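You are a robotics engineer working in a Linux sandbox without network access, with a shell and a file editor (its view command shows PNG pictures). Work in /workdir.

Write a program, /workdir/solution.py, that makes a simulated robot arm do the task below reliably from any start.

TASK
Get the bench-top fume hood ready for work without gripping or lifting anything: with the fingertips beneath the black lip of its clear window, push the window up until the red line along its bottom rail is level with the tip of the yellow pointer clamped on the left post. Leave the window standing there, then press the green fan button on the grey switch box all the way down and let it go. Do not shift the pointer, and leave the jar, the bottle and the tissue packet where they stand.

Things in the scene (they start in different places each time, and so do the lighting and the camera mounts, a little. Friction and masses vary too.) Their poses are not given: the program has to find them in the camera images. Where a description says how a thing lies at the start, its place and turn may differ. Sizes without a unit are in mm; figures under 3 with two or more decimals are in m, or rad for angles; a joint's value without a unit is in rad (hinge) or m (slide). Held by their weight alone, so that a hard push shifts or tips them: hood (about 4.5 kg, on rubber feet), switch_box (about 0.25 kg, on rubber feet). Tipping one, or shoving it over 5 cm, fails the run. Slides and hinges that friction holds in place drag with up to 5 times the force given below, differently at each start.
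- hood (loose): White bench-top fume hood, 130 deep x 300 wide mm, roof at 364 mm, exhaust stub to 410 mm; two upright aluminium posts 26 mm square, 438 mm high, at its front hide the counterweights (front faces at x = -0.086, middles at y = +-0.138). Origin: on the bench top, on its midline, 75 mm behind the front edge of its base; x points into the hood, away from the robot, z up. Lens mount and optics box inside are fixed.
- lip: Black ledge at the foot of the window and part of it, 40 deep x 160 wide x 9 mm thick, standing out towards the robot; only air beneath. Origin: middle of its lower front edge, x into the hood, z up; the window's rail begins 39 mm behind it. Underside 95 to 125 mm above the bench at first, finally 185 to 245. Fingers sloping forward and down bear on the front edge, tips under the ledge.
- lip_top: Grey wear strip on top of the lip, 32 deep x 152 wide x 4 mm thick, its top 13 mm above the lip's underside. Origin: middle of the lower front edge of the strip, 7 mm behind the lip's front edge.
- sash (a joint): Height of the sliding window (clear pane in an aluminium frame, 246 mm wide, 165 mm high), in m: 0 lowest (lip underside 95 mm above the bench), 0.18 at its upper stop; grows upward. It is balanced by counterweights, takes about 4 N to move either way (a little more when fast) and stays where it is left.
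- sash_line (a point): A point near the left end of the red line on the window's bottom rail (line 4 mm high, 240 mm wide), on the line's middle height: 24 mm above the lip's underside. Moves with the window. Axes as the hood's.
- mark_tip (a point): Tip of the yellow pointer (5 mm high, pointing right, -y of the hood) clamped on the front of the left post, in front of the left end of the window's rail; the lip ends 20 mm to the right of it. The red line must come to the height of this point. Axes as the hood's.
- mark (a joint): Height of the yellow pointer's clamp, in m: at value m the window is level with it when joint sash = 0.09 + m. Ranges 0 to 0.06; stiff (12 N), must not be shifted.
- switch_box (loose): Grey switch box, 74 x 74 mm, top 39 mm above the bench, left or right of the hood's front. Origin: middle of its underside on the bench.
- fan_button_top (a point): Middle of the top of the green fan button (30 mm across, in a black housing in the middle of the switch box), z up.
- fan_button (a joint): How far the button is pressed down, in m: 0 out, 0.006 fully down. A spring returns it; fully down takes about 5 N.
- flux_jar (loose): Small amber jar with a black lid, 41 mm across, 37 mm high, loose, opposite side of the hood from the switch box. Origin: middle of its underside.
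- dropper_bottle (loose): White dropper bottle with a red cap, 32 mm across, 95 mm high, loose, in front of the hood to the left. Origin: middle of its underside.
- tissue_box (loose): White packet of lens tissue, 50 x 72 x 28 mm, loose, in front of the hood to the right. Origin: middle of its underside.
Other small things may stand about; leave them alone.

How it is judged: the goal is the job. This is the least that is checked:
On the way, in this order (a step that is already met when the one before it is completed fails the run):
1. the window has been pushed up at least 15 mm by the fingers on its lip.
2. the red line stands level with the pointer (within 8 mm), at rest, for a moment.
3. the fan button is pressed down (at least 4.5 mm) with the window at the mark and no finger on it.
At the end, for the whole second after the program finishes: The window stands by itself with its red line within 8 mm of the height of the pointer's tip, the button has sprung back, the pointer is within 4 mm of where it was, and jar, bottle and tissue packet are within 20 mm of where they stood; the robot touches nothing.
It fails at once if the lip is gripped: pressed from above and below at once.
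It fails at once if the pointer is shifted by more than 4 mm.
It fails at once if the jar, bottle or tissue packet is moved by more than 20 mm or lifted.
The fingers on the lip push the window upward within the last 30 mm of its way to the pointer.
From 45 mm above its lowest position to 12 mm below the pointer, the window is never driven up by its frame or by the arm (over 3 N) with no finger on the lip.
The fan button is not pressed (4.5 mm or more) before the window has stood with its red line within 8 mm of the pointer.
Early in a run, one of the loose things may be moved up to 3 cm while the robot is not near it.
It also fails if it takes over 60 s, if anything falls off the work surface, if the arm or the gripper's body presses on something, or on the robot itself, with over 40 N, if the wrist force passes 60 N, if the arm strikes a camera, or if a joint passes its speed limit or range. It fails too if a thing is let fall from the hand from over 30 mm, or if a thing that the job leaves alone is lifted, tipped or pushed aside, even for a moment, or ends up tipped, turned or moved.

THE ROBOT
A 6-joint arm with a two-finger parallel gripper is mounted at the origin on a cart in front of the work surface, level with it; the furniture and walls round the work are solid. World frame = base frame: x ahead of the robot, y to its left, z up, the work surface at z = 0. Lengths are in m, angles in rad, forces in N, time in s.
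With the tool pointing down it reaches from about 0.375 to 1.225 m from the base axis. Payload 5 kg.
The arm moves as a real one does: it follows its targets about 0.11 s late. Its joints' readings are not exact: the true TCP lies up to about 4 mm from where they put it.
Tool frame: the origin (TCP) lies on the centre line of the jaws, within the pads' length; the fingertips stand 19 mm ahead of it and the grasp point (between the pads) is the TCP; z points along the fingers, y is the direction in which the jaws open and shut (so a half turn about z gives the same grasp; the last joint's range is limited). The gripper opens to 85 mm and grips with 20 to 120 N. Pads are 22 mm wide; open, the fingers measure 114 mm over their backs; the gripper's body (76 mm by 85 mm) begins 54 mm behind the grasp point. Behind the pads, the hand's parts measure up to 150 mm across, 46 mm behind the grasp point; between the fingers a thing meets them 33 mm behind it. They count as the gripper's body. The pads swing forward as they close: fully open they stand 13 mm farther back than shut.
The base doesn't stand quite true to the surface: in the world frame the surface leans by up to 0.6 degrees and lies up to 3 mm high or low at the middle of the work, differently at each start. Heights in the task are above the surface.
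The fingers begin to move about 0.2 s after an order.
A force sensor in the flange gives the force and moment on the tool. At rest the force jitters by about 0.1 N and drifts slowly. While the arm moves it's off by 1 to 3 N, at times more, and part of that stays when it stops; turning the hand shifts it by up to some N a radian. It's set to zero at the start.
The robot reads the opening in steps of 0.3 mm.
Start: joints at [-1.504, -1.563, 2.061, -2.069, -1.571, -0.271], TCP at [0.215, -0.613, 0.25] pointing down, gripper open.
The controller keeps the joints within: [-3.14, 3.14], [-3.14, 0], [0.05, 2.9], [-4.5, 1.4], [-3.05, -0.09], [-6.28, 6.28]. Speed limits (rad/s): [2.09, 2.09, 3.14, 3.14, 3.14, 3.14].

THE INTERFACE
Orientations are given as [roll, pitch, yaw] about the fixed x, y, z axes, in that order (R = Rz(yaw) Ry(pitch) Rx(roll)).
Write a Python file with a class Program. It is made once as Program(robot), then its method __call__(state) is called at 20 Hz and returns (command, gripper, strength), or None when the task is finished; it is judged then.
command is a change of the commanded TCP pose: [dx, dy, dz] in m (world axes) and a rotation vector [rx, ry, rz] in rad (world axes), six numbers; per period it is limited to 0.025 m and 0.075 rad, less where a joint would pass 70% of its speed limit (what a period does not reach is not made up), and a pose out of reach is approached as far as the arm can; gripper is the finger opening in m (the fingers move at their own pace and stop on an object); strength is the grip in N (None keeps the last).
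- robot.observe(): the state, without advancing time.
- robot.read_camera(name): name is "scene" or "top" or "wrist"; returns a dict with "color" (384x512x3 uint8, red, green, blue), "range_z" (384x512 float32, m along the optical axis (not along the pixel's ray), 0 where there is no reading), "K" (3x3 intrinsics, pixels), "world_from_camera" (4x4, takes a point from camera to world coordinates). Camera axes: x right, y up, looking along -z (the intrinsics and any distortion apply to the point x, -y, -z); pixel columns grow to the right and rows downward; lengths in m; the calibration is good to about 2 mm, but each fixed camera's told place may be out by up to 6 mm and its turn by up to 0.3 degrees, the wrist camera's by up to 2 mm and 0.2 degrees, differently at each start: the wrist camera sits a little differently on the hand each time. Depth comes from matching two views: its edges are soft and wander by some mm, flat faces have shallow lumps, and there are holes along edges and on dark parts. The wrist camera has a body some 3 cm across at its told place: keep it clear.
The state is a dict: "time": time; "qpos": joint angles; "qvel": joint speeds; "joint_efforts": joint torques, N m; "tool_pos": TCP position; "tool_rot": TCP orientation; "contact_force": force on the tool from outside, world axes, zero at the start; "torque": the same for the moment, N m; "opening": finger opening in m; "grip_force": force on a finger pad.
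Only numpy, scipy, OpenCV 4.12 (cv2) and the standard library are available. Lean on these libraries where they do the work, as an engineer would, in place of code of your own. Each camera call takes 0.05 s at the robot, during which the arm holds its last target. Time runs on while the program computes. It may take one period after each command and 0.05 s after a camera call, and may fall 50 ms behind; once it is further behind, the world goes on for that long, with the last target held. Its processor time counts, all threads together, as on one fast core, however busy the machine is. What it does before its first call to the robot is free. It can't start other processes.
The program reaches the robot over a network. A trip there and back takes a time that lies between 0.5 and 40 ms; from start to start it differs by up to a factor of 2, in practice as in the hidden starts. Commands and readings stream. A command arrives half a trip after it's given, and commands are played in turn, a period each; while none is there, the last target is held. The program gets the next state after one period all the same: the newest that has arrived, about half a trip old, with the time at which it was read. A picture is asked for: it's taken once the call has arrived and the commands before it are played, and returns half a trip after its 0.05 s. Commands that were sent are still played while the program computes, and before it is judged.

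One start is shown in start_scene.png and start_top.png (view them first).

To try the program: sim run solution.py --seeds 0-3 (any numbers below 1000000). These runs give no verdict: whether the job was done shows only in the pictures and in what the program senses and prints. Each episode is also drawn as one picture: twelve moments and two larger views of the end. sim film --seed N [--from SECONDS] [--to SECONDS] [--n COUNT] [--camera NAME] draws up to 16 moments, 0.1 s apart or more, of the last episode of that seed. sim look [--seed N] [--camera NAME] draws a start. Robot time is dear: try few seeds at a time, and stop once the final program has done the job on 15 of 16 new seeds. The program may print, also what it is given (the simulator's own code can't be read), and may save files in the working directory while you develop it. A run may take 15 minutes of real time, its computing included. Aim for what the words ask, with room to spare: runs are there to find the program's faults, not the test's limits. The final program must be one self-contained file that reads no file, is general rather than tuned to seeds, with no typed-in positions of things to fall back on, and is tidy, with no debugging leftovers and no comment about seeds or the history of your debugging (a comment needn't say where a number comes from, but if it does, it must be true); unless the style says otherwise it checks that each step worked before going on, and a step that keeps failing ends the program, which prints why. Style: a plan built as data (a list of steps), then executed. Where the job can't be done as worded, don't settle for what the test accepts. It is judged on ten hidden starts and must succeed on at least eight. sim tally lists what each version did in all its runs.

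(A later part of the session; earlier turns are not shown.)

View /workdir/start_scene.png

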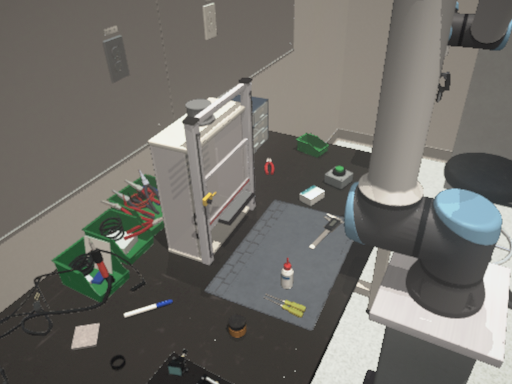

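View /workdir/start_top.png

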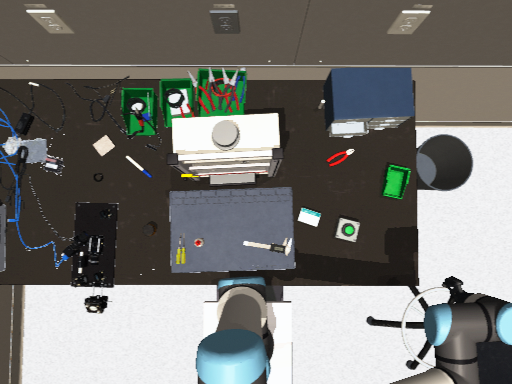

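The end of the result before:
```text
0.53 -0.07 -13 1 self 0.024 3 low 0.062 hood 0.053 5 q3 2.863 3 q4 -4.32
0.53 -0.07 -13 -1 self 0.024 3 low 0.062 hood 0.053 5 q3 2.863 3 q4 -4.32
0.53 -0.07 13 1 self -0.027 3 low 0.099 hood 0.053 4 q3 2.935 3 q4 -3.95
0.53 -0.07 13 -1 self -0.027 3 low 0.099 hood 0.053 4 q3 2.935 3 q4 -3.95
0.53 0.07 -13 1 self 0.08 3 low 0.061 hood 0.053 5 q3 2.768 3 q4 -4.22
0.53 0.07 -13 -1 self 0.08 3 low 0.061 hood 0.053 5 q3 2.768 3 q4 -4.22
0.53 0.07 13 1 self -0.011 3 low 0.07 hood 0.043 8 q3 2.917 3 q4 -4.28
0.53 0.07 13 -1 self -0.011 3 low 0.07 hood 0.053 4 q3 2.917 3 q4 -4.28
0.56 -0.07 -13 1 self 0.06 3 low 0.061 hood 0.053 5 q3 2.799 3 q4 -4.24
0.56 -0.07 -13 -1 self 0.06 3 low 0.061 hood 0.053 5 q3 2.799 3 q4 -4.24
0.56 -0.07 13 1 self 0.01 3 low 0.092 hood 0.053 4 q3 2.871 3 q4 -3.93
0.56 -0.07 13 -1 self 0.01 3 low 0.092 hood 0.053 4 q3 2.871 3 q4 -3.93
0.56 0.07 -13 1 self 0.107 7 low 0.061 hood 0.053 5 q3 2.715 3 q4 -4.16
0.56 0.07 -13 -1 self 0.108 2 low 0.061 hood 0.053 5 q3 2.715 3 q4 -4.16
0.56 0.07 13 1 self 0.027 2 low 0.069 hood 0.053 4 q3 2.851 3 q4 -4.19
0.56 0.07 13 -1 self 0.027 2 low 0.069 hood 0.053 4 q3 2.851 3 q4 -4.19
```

```bash
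cd /workdir; cat solution.py wrap.txt > dev.py; sim run dev.py --seeds 0-1
```

```text
seed 0: ran (30.87 s, 0.13 s of it while the program computed)
  peaks (forces smoothed over 0.04 s; joint_speed as a share of its limit): {'wrist_N': 20.63, 'joint_speed': 0.53}
  printed:
      t 0.1 hood [ 0.577  -0.0267] -10.84
      t 0.1 btn [0.4464 0.3531 0.063 ]
      t 2.8 hood [ 0.5767 -0.0271] -10.45
      t 4.8 win [ 0.5688 -0.0188] yaw -10.72 line 0.1459 ptr 0.2658 gap 119.9
      t 5.9 win [ 0.5694 -0.0199] yaw -10.58 line 0.1455 ptr 0.2653 gap 119.8
      t 13.3 win [ 0.5699 -0.0214] yaw -10.62 line 0.2515 ptr 0.2657 gap 14.1
      t 14.9 win [ 0.5701 -0.0208] yaw -10.62 line 0.2657 ptr 0.2656 gap -0.1
      t 17.1 win [ 0.5701 -0.0196] yaw -10.61 line 0.2652 ptr 0.2654 gap 0.2
    The window stands with its line -0.2 mm from the pointer.
      t 21.4 btn [0.4394 0.3565 0.0661]
      t 22.6 btn [0.441  0.3557 0.0661]
    The button went down 6.8 mm under 18 N.
      t 29.5 btn [0.4409 0.3554 0.066 ]
    The hood is ready.
    /workdir/data/run_448569.pkl
seed 1: ran (31.35 s, 0.81 s of it while the program computed)
  peaks (forces smoothed over 0.04 s; joint_speed as a share of its limit): {'wrist_N': 21.63, 'joint_speed': 0.57}
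  printed:
      t 0.1 hood [0.5882 0.0311] 10.19
      t 0.1 btn [0.4756 0.3734 0.0542]
      t 3.7 hood [0.5875 0.032 ] 10.47
      t 6.0 win [0.5873 0.0359] yaw 10.54 line 0.1277 ptr 0.2324 gap 104.7
      t 7.4 win [0.5881 0.0343] yaw 10.63 line 0.1271 ptr 0.2322 gap 105.2
      t 14.2 win [0.5898 0.033 ] yaw 10.63 line 0.2183 ptr 0.2326 gap 14.3
      t 15.8 win [0.5898 0.0338] yaw 10.62 line 0.2324 ptr 0.2326 gap 0.2
      t 18.0 win [0.5895 0.0348] yaw 10.63 line 0.2321 ptr 0.2322 gap 0.2
    The window stands with its line -0.2 mm from the pointer.
      t 21.8 btn [0.4745 0.3684 0.0615]
      t 23.0 btn [0.4755 0.3696 0.0613]
    The button went down 6.8 mm under 19 N.
      t 29.9 btn [0.4752 0.3695 0.0613]
    The hood is ready.
    /workdir/data/run_460381.pkl
seed 0 drawn, picture: /workdir/pics/film_8_0.png
seed 1 drawn, picture: /workdir/pics/film_8_1.png
2 run
```

```bash
cd /workdir; cat > l.py <<'E'
import pickle,sys,numpy as np
np.set_printoptions(precision=2,suppress=True,linewidth=160)
d=pickle.load(open(sys.argv[1],'rb'))
for a,b,k in zip(*[iter(map(float,sys.argv[2:]))]*3):
    L=[x for x in d['log'] if a<=x[0]['time']<=b];F0=L[0][0]['contact_force']
    for st,p in L[::int(k)]: print('%.2f'%st['time'],st['tool_pos']*1e3,(st['tool_pos']-p)*1e3,st['contact_force']-F0,round(st['grip_force'],1),st['opening'],round(st['qpos'][2],2))
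    print()
E
python3 l.py data/run_448569.pkl 8.8 16.5 4 23.6 28.4 2; python3 l.py data/run_460381.pkl 10 17 4
```

View /workdir/pics/film_8_1.png

```text
8.80 [573.39  20.03 100.37] [-0.13  0.01  0.1 ] [0. 0. 0.] 0.0 0.0 2.73
9.00 [573.52  20.01 100.27] [-0. -0.  0.] [-0.34  0.11 -0.08] 0.0 0.0 2.72
9.20 [573.53  20.02 100.27] [ 0.01 -0.   -0.06] [-0.32  0.08 -0.1 ] 0.0 0.0 2.72
9.40 [573.52  20.01 100.45] [ 0.07 -0.02 -1.42] [-0.11 -0.06 -0.06] 0.0 0.0 2.72
9.60 [573.43  20.02 102.1 ] [ 0.15 -0.05 -3.15] [ 0.28 -0.35  0.2 ] 0.0 0.0 2.73
9.80 [573.27  20.04 105.59] [ 0.24 -0.07 -4.67] [ 0.04  0.09 -0.64] 0.0 0.0 2.73
10.00 [573.02  20.09 110.68] [ 0.3  -0.07 -5.98] [ 0.08  0.14 -0.94] 0.0 0.0 2.73
10.20 [572.58  20.19 116.86] [ 0.24 -0.05 -7.34] [ 0.73 -0.02 -5.37] 1.5 0.0 2.73
10.40 [572.2   20.27 124.45] [ 0.27 -0.05 -8.23] [ 0.5   0.2  -4.93] 1.6 0.0 2.73
10.60 [571.78  20.33 132.96] [ 0.31 -0.07 -8.9 ] [ 1.66 -0.53 -4.69] 1.6 0.0 2.73
10.80 [571.32  20.41 142.15] [ 0.32 -0.08 -9.35] [ 0.29 -1.07 -5.14] 1.6 0.0 2.73
11.00 [570.84  20.52 151.78] [ 0.32 -0.06 -9.58] [ 1.45 -0.39 -6.08] 1.6 0.0 2.73
11.20 [570.35  20.61 161.63] [ 0.31 -0.06 -9.6 ] [ 0.41  0.28 -5.88] 1.6 0.0 2.73
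11.40 [569.85  20.71 171.46] [ 0.29 -0.05 -9.41] [ 0.88 -0.67 -5.26] 1.6 0.0 2.72
11.60 [569.37  20.8  181.05] [ 0.26 -0.05 -8.99] [ 0.58 -0.32 -5.22] 1.6 0.0 2.72
11.80 [568.91  20.89 190.17] [ 0.22 -0.03 -8.35] [ 1.15 -0.2  -4.97] 1.6 0.0 2.72
12.00 [568.5   20.96 198.58] [ 0.17 -0.03 -7.49] [ 1.17 -0.79 -5.59] 1.6 0.0 2.71
12.20 [568.12  21.04 206.05] [ 0.12 -0.01 -6.42] [ 1.21 -0.6  -4.65] 1.6 0.0 2.71
12.40 [567.81  21.09 212.35] [ 0.05 -0.   -5.12] [ 0.18  0.03 -5.22] 1.5 0.0 2.71
12.60 [567.57  21.14 217.27] [-0.02  0.02 -3.59] [ 1.59  0.13 -4.6 ] 1.5 0.0 2.7
12.80 [567.41  21.18 220.54] [-0.11  0.04 -1.86] [ 1.01  0.22 -4.68] 1.4 0.0 2.7
13.00 [567.34  21.19 221.96] [-0.17  0.05 -0.5 ] [ 1.23 -0.53 -4.73] 1.4 0.0 2.7
13.20 [567.33  21.18 222.07] [-0.18  0.04 -0.39] [ 1.26 -0.21 -4.45] 1.4 0.0 2.7
13.48 [567.34  21.18 222.08] [-0.15  0.04 -1.06] [ 1.   -0.09 -4.75] 1.4 0.0 2.7
13.68 [567.28  21.2  222.93] [-0.08  0.03 -2.78] [ 1.55 -0.17 -4.89] 1.4 0.0 2.7
13.88 [567.15  21.21 225.54] [-0.03  0.01 -3.78] [ 0.8  -0.4  -5.31] 1.5 0.0 2.7
14.08 [566.97  21.25 229.12] [-0.03  0.02 -3.92] [ 0.77 -0.01 -4.41] 1.5 0.0 2.7
14.28 [566.79  21.28 232.78] [-0.06  0.02 -3.17] [ 0.84 -0.25 -4.99] 1.5 0.0 2.69
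14.48 [566.65  21.31 235.59] [-0.14  0.04 -1.55] [ 0.87 -0.33 -4.73] 1.4 0.0 2.69
14.68 [566.62  21.32 236.71] [-0.17  0.05 -0.42] [ 0.66 -0.23 -4.96] 1.4 0.0 2.69
14.88 [566.6   21.32 236.72] [-0.19  0.04 -0.41] [ 0.59 -0.41 -5.03] 1.4 0.0 2.69
15.17 [566.65  21.31 236.48] [-0.15  0.04  4.35] [-0.51 -0.   -1.98] 0.7 0.0 2.69
15.37 [566.82  21.27 231.67] [ 0.02 -0.01  4.54] [ 0.09 -0.2  -0.38] 0.0 0.0 2.69
15.57 [566.39  21.32 227.65] [ 5.73 -1.1  -4.01] [ 0.6  -0.29 -0.28] 0.0 0.0 2.7
15.77 [559.73  22.56 232.33] [10.45 -1.99 -7.75] [ 0.88 -0.26 -0.4 ] 0.0 0.0 2.71
15.97 [548.89  24.62 240.4 ] [ 5.73 -1.07 -4.2 ] [ 0.44  0.5  -0.78] 0.0 0.0 2.72
16.17 [543.49  25.65 244.44] [ 0.34 -0.04 -0.17] [ 0.18 -0.17 -0.31] 0.0 0.0 2.72
16.37 [543.17  25.69 244.64] [ 0.07 -0.86 -0.7 ] [ 0.43 -0.12 -0.21] 0.0 0.0 2.72

23.62 [440.78 355.81 100.53] [-0.25  0.09  8.99] [0. 0. 0.] 0.0 0.0 2.35
23.72 [440.88 355.72  94.86] [-0.17  0.01  3.79] [-0.69  0.22  0.81] 0.0 0.0 2.35
23.82 [440.91 355.67  91.87] [-0.14 -0.05  0.8 ] [ 0.25 -0.07  0.  ] 0.0 0.0 2.35
23.92 [440.99 355.68  91.16] [-0.06 -0.04  0.08] [-0.08 -0.18  0.32] 0.0 0.0 2.35
24.02 [441.03 355.7   91.07] [-0.02 -0.02 -0.  ] [-0.39  0.35  0.09] 0.0 0.0 2.35
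24.12 [441.05 355.71  91.07] [ 0. -0. -0.] [-0.1   0.37  0.57] 0.0 0.0 2.35
24.22 [441.05 355.71  91.07] [-0.   -0.01  0.  ] [0.09 0.29 0.65] 0.0 0.0 2.35
24.32 [441.05 355.71  91.08] [ 0.  -0.   0.8] [-0.1   0.26  0.08] 0.0 0.0 2.35
24.42 [441.07 355.72  90.84] [0.02 0.01 1.37] [-0.16  0.07  0.6 ] 0.0 0.0 2.35
24.52 [441.06 355.71  90.17] [ 0.01 -0.    1.49] [-0.51 -0.13  0.73] 0.0 0.0 2.35
24.62 [441.05 355.71  89.38] [-0.  -0.   1.5] [-0.07  0.7   0.57] 0.0 0.0 2.35
24.72 [441.05 355.71  88.57] [-0.   -0.01  1.5 ] [-0.81  0.07  0.29] 0.0 0.0 2.35
24.82 [441.05 355.71  87.77] [ 0.   -0.01  1.5 ] [-0.77  0.22  0.4 ] 0.0 0.0 2.36
24.92 [441.04 355.71  86.98] [-0.   -0.01  1.5 ] [-0.36  0.21  0.5 ] 0.0 0.0 2.36
25.02 [441.05 355.71  86.18] [ 0.   -0.    1.51] [-0.31  0.19  0.7 ] 0.0 0.0 2.36
25.12 [441.06 355.71  85.38] [ 0.01 -0.    1.51] [-0.33 -0.4   0.45] 0.0 0.0 2.36
25.22 [441.05 355.71  84.58] [ 0.01 -0.01  1.  ] [-0.26 -0.28  2.11] 0.7 0.0 2.36
25.32 [441.07 355.72  83.97] [0.02 0.01 0.7 ] [-0.8  -0.2   2.15] 0.9 0.0 2.36
25.42 [441.07 355.73  83.6 ] [0.02 0.01 0.63] [-0.73  0.    2.42] 1.0 0.0 2.36
25.52 [441.08 355.73  83.3 ] [0.04 0.02 0.63] [-0.89 -0.07  2.38] 1.0 0.0 2.36
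25.62 [441.09 355.74  83.01] [0.04 0.03 0.64] [-0.79 -0.49  2.65] 1.1 0.0 2.36
25.72 [441.09 355.73  82.71] [0.04 0.02 0.63] [-1.66  0.12  2.98] 1.2 0.0 2.36
25.82 [441.09 355.74  82.42] [0.05 0.02 0.64] [-1.63 -0.39  3.42] 1.3 0.0 2.36
25.92 [441.09 355.75  82.12] [0.05 0.03 0.65] [-1.33 -0.22  3.34] 1.4 0.0 2.36
26.02 [441.1  355.75  81.83] [0.05 0.03 0.66] [-1.43 -0.46  3.85] 1.5 0.0 2.36
26.12 [441.1  355.74  81.53] [0.05 0.03 0.65] [-1.53 -0.61  4.13] 1.6 0.0 2.36
26.22 [441.09 355.74  81.23] [0.05 0.03 0.66] [-1.83 -0.36  3.8 ] 1.6 0.0 2.36
26.32 [441.09 355.75  80.94] [0.04 0.03 0.66] [-1.72 -0.78  4.01] 1.7 0.0 2.36
26.42 [441.1  355.74  80.65] [0.06 0.03 0.67] [-1.6  -0.84  4.28] 1.8 0.0 2.36
26.52 [441.11 355.75  80.35] [0.06 0.03 0.68] [-2.15 -0.38  4.43] 1.9 0.0 2.36
26.62 [441.12 355.75  80.06] [0.07 0.03 0.68] [-2.12 -0.71  4.43] 2.0 0.0 2.36
26.72 [441.11 355.75  79.76] [0.06 0.03 0.68] [-1.98 -0.75  4.65] 2.1 0.0 2.36
26.82 [441.11 355.75  79.46] [0.06 0.04 0.68] [-2.03 -0.96  4.96] 2.1 0.0 2.36
26.92 [441.11 355.75  79.16] [0.06 0.04 0.69] [-2.21 -0.87  4.92] 2.2 0.0 2.36
27.02 [441.11 355.75  78.87] [0.06 0.04 0.7 ] [-1.98 -1.18  5.61] 2.3 0.0 2.36
27.12 [441.12 355.76  78.58] [0.07 0.05 0.7 ] [-2.03 -0.65  4.9 ] 2.5 0.0 2.36
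27.22 [441.2  355.79  78.4 ] [0.15 0.08 0.67] [-5.32 -2.18 12.33] 6.0 0.0 2.36
27.32 [441.27 355.83  78.27] [0.22 0.11 0.54] [-7.62 -3.13 17.63] 8.7 0.0 2.36
27.42 [441.3  355.85  78.24] [0.25 0.13 0.52] [-8.22 -3.63 19.16] 9.3 0.0 2.36
27.52 [441.3  355.84  78.24] [0.26 0.13 0.51] [-8.19 -3.39 19.12] 9.3 0.0 2.36
27.62 [441.3  355.85  78.24] [0.25 0.13 0.28] [-8.4  -3.48 18.89] 9.3 0.0 2.36
27.72 [441.29 355.85  78.26] [ 0.25  0.13 -1.34] [-7.82 -3.44 17.81] 8.8 0.0 2.36
27.82 [441.12 355.77  78.64] [ 0.07  0.05 -3.59] [-2.6  -1.13  4.97] 2.4 0.0 2.36
27.92 [441.08 355.74  80.22] [ 0.03  0.03 -4.99] [-1.5  -1.01  3.81] 1.9 0.0 2.36
28.02 [441.07 355.72  82.76] [ 0.02  0.   -5.09] [-1.08 -0.18  2.07] 1.2 0.0 2.36
28.12 [441.06 355.71  85.55] [ 0.01 -0.   -3.94] [-0.41  0.17 -0.02] 0.0 0.0 2.36
28.22 [441.08 355.73  87.97] [ 0.03  0.01 -2.71] [-0.66  0.52 -0.25] 0.0 0.0 2.35
28.32 [441.08 355.73  89.44] [ 0.03  0.01 -8.  ] [-0.44  0.48 -0.54] 0.0 0.0 2.35

10.00 [575.86  72.7   83.12] [-1.73 -0.34  1.28] [0. 0. 0.] 0.0 0.0 2.74
10.20 [577.52  73.04  81.87] [-0.06 -0.01  0.04] [ 0.05 -0.48  0.87] 0.0 0.0 2.74
10.40 [577.59  73.05  81.84] [-0.  0. -0.] [-0.11  0.06  0.55] 0.0 0.0 2.74
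10.60 [577.59  73.04  81.84] [ 0.01  0.   -0.29] [-0.07 -0.55  0.65] 0.0 0.0 2.74
10.80 [577.53  73.04  82.28] [ 0.07  0.02 -2.12] [-0.51 -0.16  0.41] 0.0 0.0 2.74
11.00 [577.45  73.01  84.7 ] [ 0.2   0.03 -3.96] [-0.09 -0.73 -0.01] 0.0 0.0 2.74
11.20 [577.24  72.97  89.05] [ 0.28  0.04 -5.54] [-0.09 -0.11  0.11] 0.0 0.0 2.74
11.40 [576.86  72.92  94.87] [ 0.26  0.06 -7.04] [ 1.34 -0.13 -4.81] 1.5 0.0 2.74
11.60 [576.52  72.84 102.23] [ 0.33  0.06 -8.09] [ 0.44  0.16 -4.79] 1.5 0.0 2.74
11.80 [576.06  72.78 110.66] [ 0.33  0.08 -8.86] [ 1.1   0.1  -4.84] 1.5 0.0 2.74
12.00 [575.6   72.7  119.86] [ 0.34  0.09 -9.33] [ 1.85 -1.01 -5.41] 1.5 0.0 2.74
12.20 [575.12  72.61 129.54] [ 0.34  0.09 -9.52] [ 0.97  0.68 -4.65] 1.6 0.0 2.74
12.40 [574.63  72.53 139.39] [ 0.33  0.1  -9.43] [ 1.31 -0.59 -4.22] 1.6 0.0 2.74
12.60 [574.14  72.44 149.1 ] [ 0.3   0.1  -9.06] [ 1.    0.44 -4.27] 1.6 0.0 2.74
12.80 [573.68  72.36 158.39] [ 0.26  0.1  -8.4 ] [ 1.12 -0.06 -4.58] 1.6 0.0 2.74
13.00 [573.24  72.29 166.94] [ 0.2   0.1  -7.48] [ 1.14 -0.95 -4.22] 1.5 0.0 2.74
13.20 [572.86  72.22 174.47] [ 0.14  0.09 -6.25] [ 0.68 -0.17 -4.06] 1.5 0.0 2.73
13.40 [572.56  72.18 180.69] [ 0.06  0.09 -4.74] [ 1.01 -0.32 -4.37] 1.5 0.0 2.73
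13.60 [572.33  72.13 185.27] [-0.03  0.07 -2.96] [ 0.97 -0.26 -4.39] 1.4 0.0 2.73
13.80 [572.21  72.11 187.93] [-0.12  0.06 -0.95] [ 1.08  0.06 -4.41] 1.4 0.0 2.73
14.00 [572.17  72.1  188.59] [-0.15  0.04 -0.3 ] [ 1.17  0.31 -4.43] 1.4 0.0 2.73
14.20 [572.16  72.1  188.58] [-0.16  0.04 -0.39] [ 1.    0.44 -4.58] 1.3 0.0 2.73
14.49 [572.14  72.1  188.76] [-0.1   0.06 -1.92] [ 1.06  0.38 -4.38] 1.4 0.0 2.73
14.69 [572.06  72.08 190.6 ] [-0.02  0.07 -3.33] [ 1.09 -0.07 -4.87] 1.4 0.0 2.73
14.89 [571.89  72.05 193.85] [ 0.    0.08 -3.91] [ 1.15 -0.02 -4.7 ] 1.5 0.0 2.73
15.09 [571.71  72.02 197.63] [-0.01  0.08 -3.6 ] [ 0.88 -0.54 -4.01] 1.5 0.0 2.72
15.29 [571.54  71.99 201.02] [-0.07  0.07 -2.4 ] [ 0.83  0.09 -4.74] 1.4 0.0 2.72
15.49 [571.45  71.97 203.07] [-0.15  0.05 -0.67] [ 1.1  -0.21 -4.26] 1.4 0.0 2.72
15.69 [571.43  71.96 203.41] [-0.17  0.04 -0.33] [ 1.3  -0.17 -4.5 ] 1.4 0.0 2.72
15.97 [571.43  71.96 203.41] [-0.17  0.04  1.24] [ 1.04 -0.   -4.41] 1.4 0.0 2.72
16.18 [571.61  71.93 201.45] [0.01 0.01 6.16] [-0.6   0.07  0.57] 0.0 0.0 2.72
16.38 [571.59  71.91 195.28] [1.75 0.32 0.24] [-0.1  -0.41  0.96] 0.0 0.0 2.73
16.57 [568.91  71.36 195.7 ] [ 9.17  1.67 -6.8 ] [ 0.72  0.33 -0.21] 0.0 0.0 2.73
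16.77 [558.98  69.51 203.07] [ 9.34  1.71 -6.9 ] [ 0.63 -0.33 -0.22] 0.0 0.0 2.75
16.98 [549.78  67.83 209.96] [ 1.9   0.36 -1.31] [-0.36 -0.4   0.44] 0.0 0.0 2.76
```

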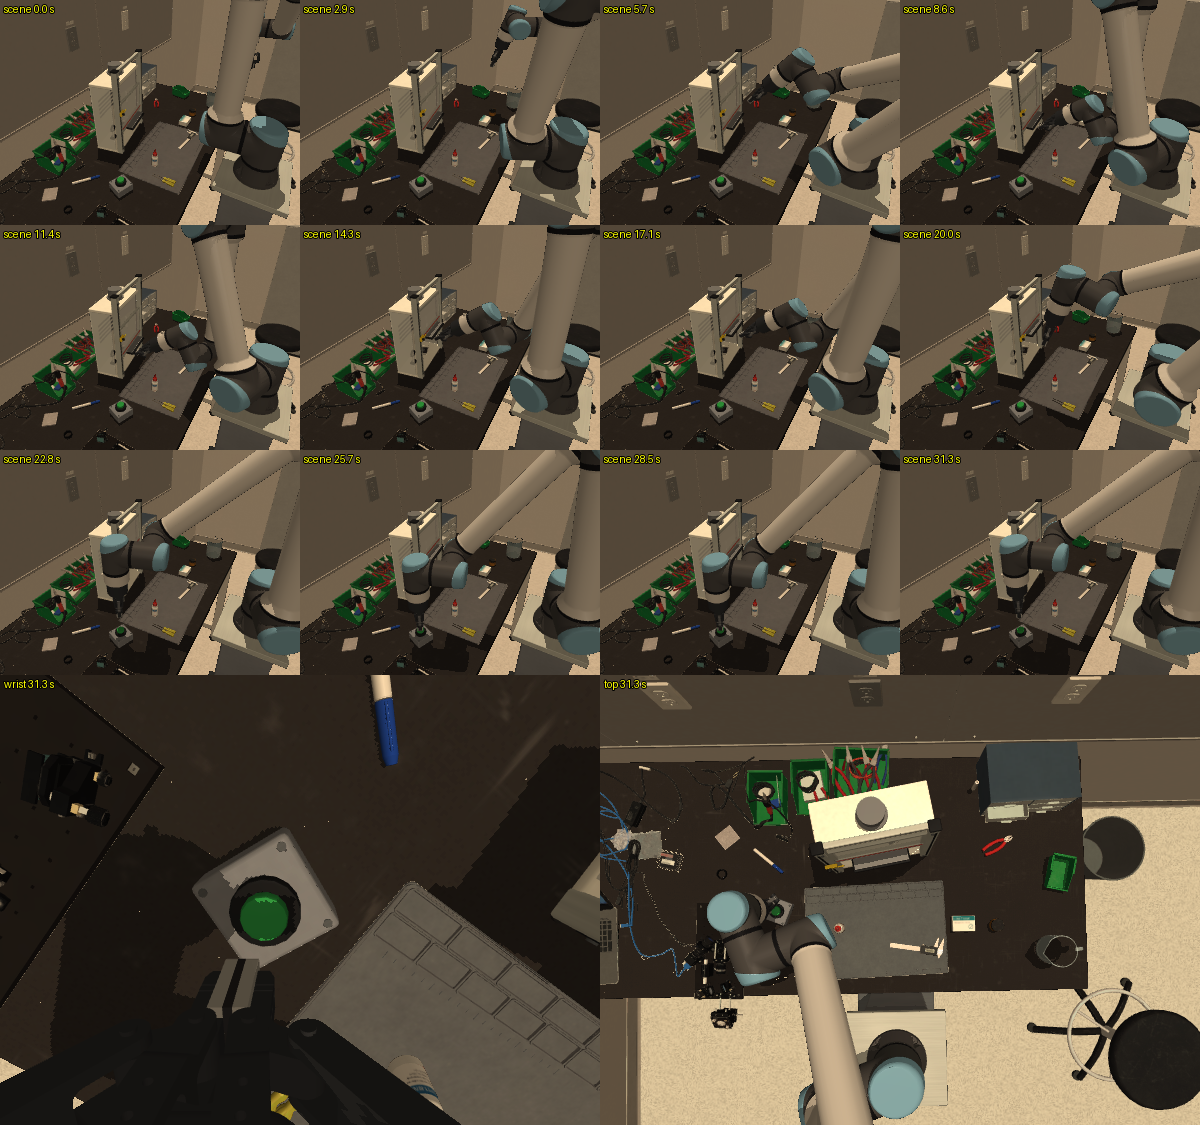

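```bash
cd /workdir; cat > near.py <<'E'
import numpy as np,kin,solution as S,itertools
r=np.radians
for lx,ly,yaw in itertools.product((.525,.545,.565),(-.07,.07),(-13,0,13)):
    H=S.Frame(np.array([lx,ly,0]),r(yaw));row=[]
    for sl,dy in((36,0),(42,0),(48,0),(54,0),(42,-10)):
        R=S.hand_rotation(H.yaw+r(dy),r(sl));e=H.to_world([0,.04,.092]);b=e+R.apply([-.011,0,.004])-[0,0,.01];o=b-R.apply([0,0,.03])
        cs=[];qs=[]
        for p in(o,H.to_world([-.04,.06,.17]),H.to_world([-.035,.05,.13])):
            q,c=kin.ik(p,R.as_matrix(),[-.5,-1.3,2.6,-3.8,-1.2,-.3]);cs.append(kin.clear(q)[1]);qs.append(q[2])
        F=kin.frames(kin.ik(o,R.as_matrix(),q)[0])
        row.append('%3.0f %.2f r%.3f'%(min(cs)*1e3,max(qs),np.hypot(*F[3][:2,3])))
    print(lx,ly,yaw,' | '.join(row))
E
python3 near.py
```

```bash
cd /workdir; sim run dev.py --seeds 2-7 | grep -v drawn
```

```text
0.525 -0.07 -13  18 2.88 r0.240 |  27 2.85 r0.249 |  46 2.81 r0.260 |  68 2.77 r0.275 |  48 2.81 r0.265
0.525 -0.07 0 -23 2.94 r0.220 |  -4 2.90 r0.231 |  22 2.85 r0.244 |  51 2.80 r0.260 |   6 2.88 r0.238
0.525 -0.07 13 -34 2.95 r0.215 |  -6 2.90 r0.226 |  21 2.85 r0.240 |  51 2.80 r0.256 | -17 2.92 r0.222
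0.525 0.07 -13  74 2.78 r0.278 |  79 2.77 r0.284 |  86 2.75 r0.292 | 102 2.71 r0.302 |  94 2.72 r0.307
0.525 0.07 0  25 2.86 r0.245 |  34 2.84 r0.253 |  51 2.81 r0.264 |  72 2.76 r0.278 |  56 2.80 r0.271
0.525 0.07 13 -18 2.93 r0.222 |  -0 2.89 r0.233 |  25 2.85 r0.246 |  53 2.80 r0.262 |  12 2.87 r0.242
0.545 -0.07 -13  42 2.83 r0.258 |  51 2.81 r0.267 |  69 2.77 r0.278 |  90 2.73 r0.293 |  71 2.77 r0.283
0.545 -0.07 0   5 2.89 r0.238 |  21 2.86 r0.248 |  45 2.81 r0.262 |  73 2.76 r0.278 |  31 2.84 r0.255
0.545 -0.07 13  -9 2.90 r0.231 |  15 2.86 r0.243 |  43 2.81 r0.257 |  72 2.76 r0.274 |   8 2.88 r0.240
0.545 0.07 -13  95 2.74 r0.295 |  99 2.73 r0.300 | 106 2.71 r0.308 | 114 2.68 r0.319 |  95 2.68 r0.323
0.545 0.07 0  48 2.82 r0.262 |  56 2.80 r0.270 |  73 2.77 r0.281 |  93 2.73 r0.295 |  76 2.77 r0.287
0.545 0.07 13   9 2.89 r0.239 |  24 2.85 r0.250 |  47 2.81 r0.263 |  74 2.76 r0.279 |  36 2.83 r0.258
0.565 -0.07 -13  67 2.79 r0.276 |  75 2.77 r0.285 |  91 2.73 r0.297 | 112 2.69 r0.311 |  93 2.74 r0.301
0.565 -0.07 0  30 2.85 r0.256 |  46 2.81 r0.266 |  67 2.77 r0.280 |  94 2.72 r0.296 |  55 2.80 r0.273
0.565 -0.07 13  16 2.86 r0.250 |  37 2.82 r0.261 |  63 2.78 r0.275 |  92 2.73 r0.292 |  32 2.83 r0.258
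0.565 0.07 -13 108 2.71 r0.311 | 110 2.70 r0.317 | 112 2.67 r0.325 | 114 2.64 r0.337 |  95 2.65 r0.340
0.565 0.07 0  70 2.79 r0.279 |  78 2.76 r0.287 |  94 2.73 r0.299 | 114 2.69 r0.313 |  97 2.73 r0.304
0.565 0.07 13  33 2.84 r0.257 |  47 2.81 r0.268 |  69 2.77 r0.281 |  95 2.72 r0.297 |  58 2.80 r0.275
```

```text
seed 2: ran (30.51 s, 0.31 s of it while the program computed)
  peaks (forces smoothed over 0.04 s; joint_speed as a share of its limit): {'wrist_N': 20.33, 'joint_speed': 0.66}
  printed:
      t 0.1 hood [0.5664 0.0451] -11.11
      t 0.1 btn [0.4341 0.3884 0.0631]
      t 2.8 hood [0.5676 0.0435] -9.93
      t 4.8 win [0.5609 0.0463] yaw -9.33 line 0.1354 ptr 0.2500 gap 114.6
      t 6.0 win [0.5617 0.0457] yaw -9.22 line 0.1350 ptr 0.2503 gap 115.3
      t 13.3 win [0.5622 0.0444] yaw -9.20 line 0.2362 ptr 0.2508 gap 14.6
      t 15.0 win [0.5623 0.045 ] yaw -9.24 line 0.2508 ptr 0.2506 gap -0.2
      t 17.1 win [0.5622 0.046 ] yaw -9.21 line 0.2503 ptr 0.2502 gap -0.1
    The window stands with its line +0.1 mm from the pointer.
      t 21.5 btn [0.4273 0.388  0.0621]
      t 22.8 btn [0.4272 0.3879 0.062 ]
    The button went down 5.5 mm under 19 N.
      t 29.1 btn [0.4274 0.3878 0.062 ]
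    The hood is ready.
    /workdir/data/run_431696.pkl
seed 3: ran (30.86 s, 0.23 s of it while the program computed)
  peaks (forces smoothed over 0.04 s; joint_speed as a share of its limit): {'wrist_N': 19.59, 'joint_speed': 0.64}
  printed:
      t 0.1 hood [ 0.5646 -0.0558] 2.87
      t 0.1 btn [ 0.4543 -0.3834  0.0614]
      t 3.2 hood [ 0.5649 -0.0549] 2.64
      t 5.2 win [ 0.5666 -0.0393] yaw 2.05 line 0.1201 ptr 0.2329 gap 112.8
      t 6.7 win [ 0.5668 -0.0413] yaw 2.26 line 0.1199 ptr 0.2329 gap 113.0
      t 13.8 win [ 0.5662 -0.0423] yaw 2.21 line 0.2219 ptr 0.2334 gap 11.5
      t 15.2 win [ 0.5661 -0.0419] yaw 2.22 line 0.2335 ptr 0.2330 gap -0.4
      t 17.4 win [ 0.5661 -0.0407] yaw 2.22 line 0.2329 ptr 0.2324 gap -0.4
    The window stands with its line +0.4 mm from the pointer.
      t 21.6 btn [ 0.4561 -0.3765  0.056 ]
      t 22.9 btn [ 0.4566 -0.3771  0.0564]
    The button went down 5.9 mm under 17 N.
      t 29.4 btn [ 0.4577 -0.3768  0.0565]
    The hood is ready.
    /workdir/data/run_434650.pkl
seed 4: ran (28.88 s)
  peaks (forces smoothed over 0.04 s; joint_speed as a share of its limit): {'wrist_N': 22.1, 'joint_speed': 0.6}
  printed:
      t 0.1 hood [0.5745 0.0252] -10.3
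      t 0.1 btn [0.4474 0.3483 0.0593]
      t 2.6 hood [0.5734 0.0257] -10.53
      t 4.7 win [0.5802 0.027 ] yaw -9.28 line 0.1369 ptr 0.2304 gap 93.4
      t 6.1 win [0.5811 0.0265] yaw -9.21 line 0.1375 ptr 0.2309 gap 93.4
      t 12.5 win [0.582  0.0252] yaw -9.23 line 0.2180 ptr 0.2315 gap 13.5
      t 14.1 win [0.5822 0.0256] yaw -9.19 line 0.2315 ptr 0.2314 gap -0.2
      t 16.2 win [0.5823 0.0267] yaw -9.21 line 0.2310 ptr 0.2307 gap -0.3
    The window stands with its line +0.3 mm from the pointer.
      t 20.5 btn [0.447  0.3526 0.0609]
      t 21.7 btn [0.4476 0.3517 0.0611]
    The button went down 3.8 mm under 20 N.
      t 27.5 btn [0.4477 0.3519 0.0611]
    The hood is ready.
    /workdir/data/run_458985.pkl
seed 5: ran (30.44 s, 0.42 s of it while the program computed)
  peaks (forces smoothed over 0.04 s; joint_speed as a share of its limit): {'wrist_N': 21.24, 'joint_speed': 0.61}
  printed:
      t 0.1 hood [0.5645 0.0739] -3.85
      t 0.1 btn [0.4266 0.3771 0.0579]
      t 3.1 hood [0.5656 0.0758] -5.21
      t 5.1 win [0.5663 0.0795] yaw -4.83 line 0.1216 ptr 0.2317 gap 110.1
      t 6.6 win [0.5669 0.0789] yaw -4.73 line 0.1211 ptr 0.2320 gap 110.8
      t 13.6 win [0.5676 0.0775] yaw -4.69 line 0.2215 ptr 0.2326 gap 11.1
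      t 15.0 win [0.5677 0.078 ] yaw -4.68 line 0.2325 ptr 0.2325 gap 0.0
      t 17.2 win [0.5675 0.0791] yaw -4.71 line 0.2321 ptr 0.2320 gap -0.1
    The window stands with its line +0.1 mm from the pointer.
      t 21.4 btn [0.4236 0.381  0.0625]
      t 22.6 btn [0.4234 0.3818 0.0623]
    The button went down 5.3 mm under 19 N.
      t 28.9 btn [0.4237 0.3813 0.0624]
    The hood is ready.
    /workdir/data/run_424978.pkl
seed 6: ran (30.2 s)
  peaks (forces smoothed over 0.04 s; joint_speed as a share of its limit): {'wrist_N': 19.86, 'joint_speed': 0.62}
  printed:
      t 0.1 hood [ 0.5688 -0.063 ] -3.0
      t 0.1 btn [ 0.4204 -0.3961  0.0682]
      t 2.8 hood [ 0.5708 -0.0592] -3.82
      t 4.8 win [ 0.5661 -0.0521] yaw -2.67 line 0.1512 ptr 0.2491 gap 97.9
      t 6.1 win [ 0.5663 -0.053 ] yaw -2.51 line 0.1509 ptr 0.2487 gap 97.8
      t 12.6 win [ 0.5673 -0.0544] yaw -2.49 line 0.2360 ptr 0.2493 gap 13.4
      t 14.1 win [ 0.5675 -0.0539] yaw -2.51 line 0.2491 ptr 0.2490 gap -0.1
      t 16.3 win [ 0.5674 -0.0527] yaw -2.51 line 0.2487 ptr 0.2486 gap -0.1
    The window stands with its line +0.1 mm from the pointer.
      t 20.5 btn [ 0.4197 -0.3924  0.0645]
      t 21.8 btn [ 0.4205 -0.3926  0.0645]
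    The button went down 7.5 mm under 18 N.
      t 28.8 btn [ 0.4204 -0.3931  0.0644]
    The hood is ready.
    /workdir/data/run_443265.pkl
seed 7: ran (31.27 s)
  peaks (forces smoothed over 0.04 s; joint_speed as a share of its limit): {'wrist_N': 21.03, 'joint_speed': 0.65}
  printed:
      t 0.1 hood [0.5592 0.0985] -5.95
      t 0.1 btn [ 0.4224 -0.3281  0.0516]
      t 2.8 hood [0.5591 0.0989] -5.72
      t 4.8 win [0.5584 0.1069] yaw -6.22 line 0.1310 ptr 0.2630 gap 132.0
      t 6.0 win [0.5591 0.1061] yaw -6.03 line 0.1310 ptr 0.2635 gap 132.6
      t 13.9 win [0.5597 0.1047] yaw -6.00 line 0.2512 ptr 0.2641 gap 12.9
      t 15.5 win [0.5597 0.1052] yaw -5.97 line 0.2641 ptr 0.2643 gap 0.3
      t 17.6 win [0.5595 0.1062] yaw -5.97 line 0.2637 ptr 0.2638 gap 0.1
    The window stands with its line -0.1 mm from the pointer.
      t 21.9 btn [ 0.4238 -0.323   0.06  ]
      t 23.1 btn [ 0.4236 -0.3237  0.0598]
    The button went down 6.9 mm under 19 N.
      t 29.9 btn [ 0.4235 -0.3228  0.0599]
    The hood is ready.
    /workdir/data/run_442463.pkl
6 run
```

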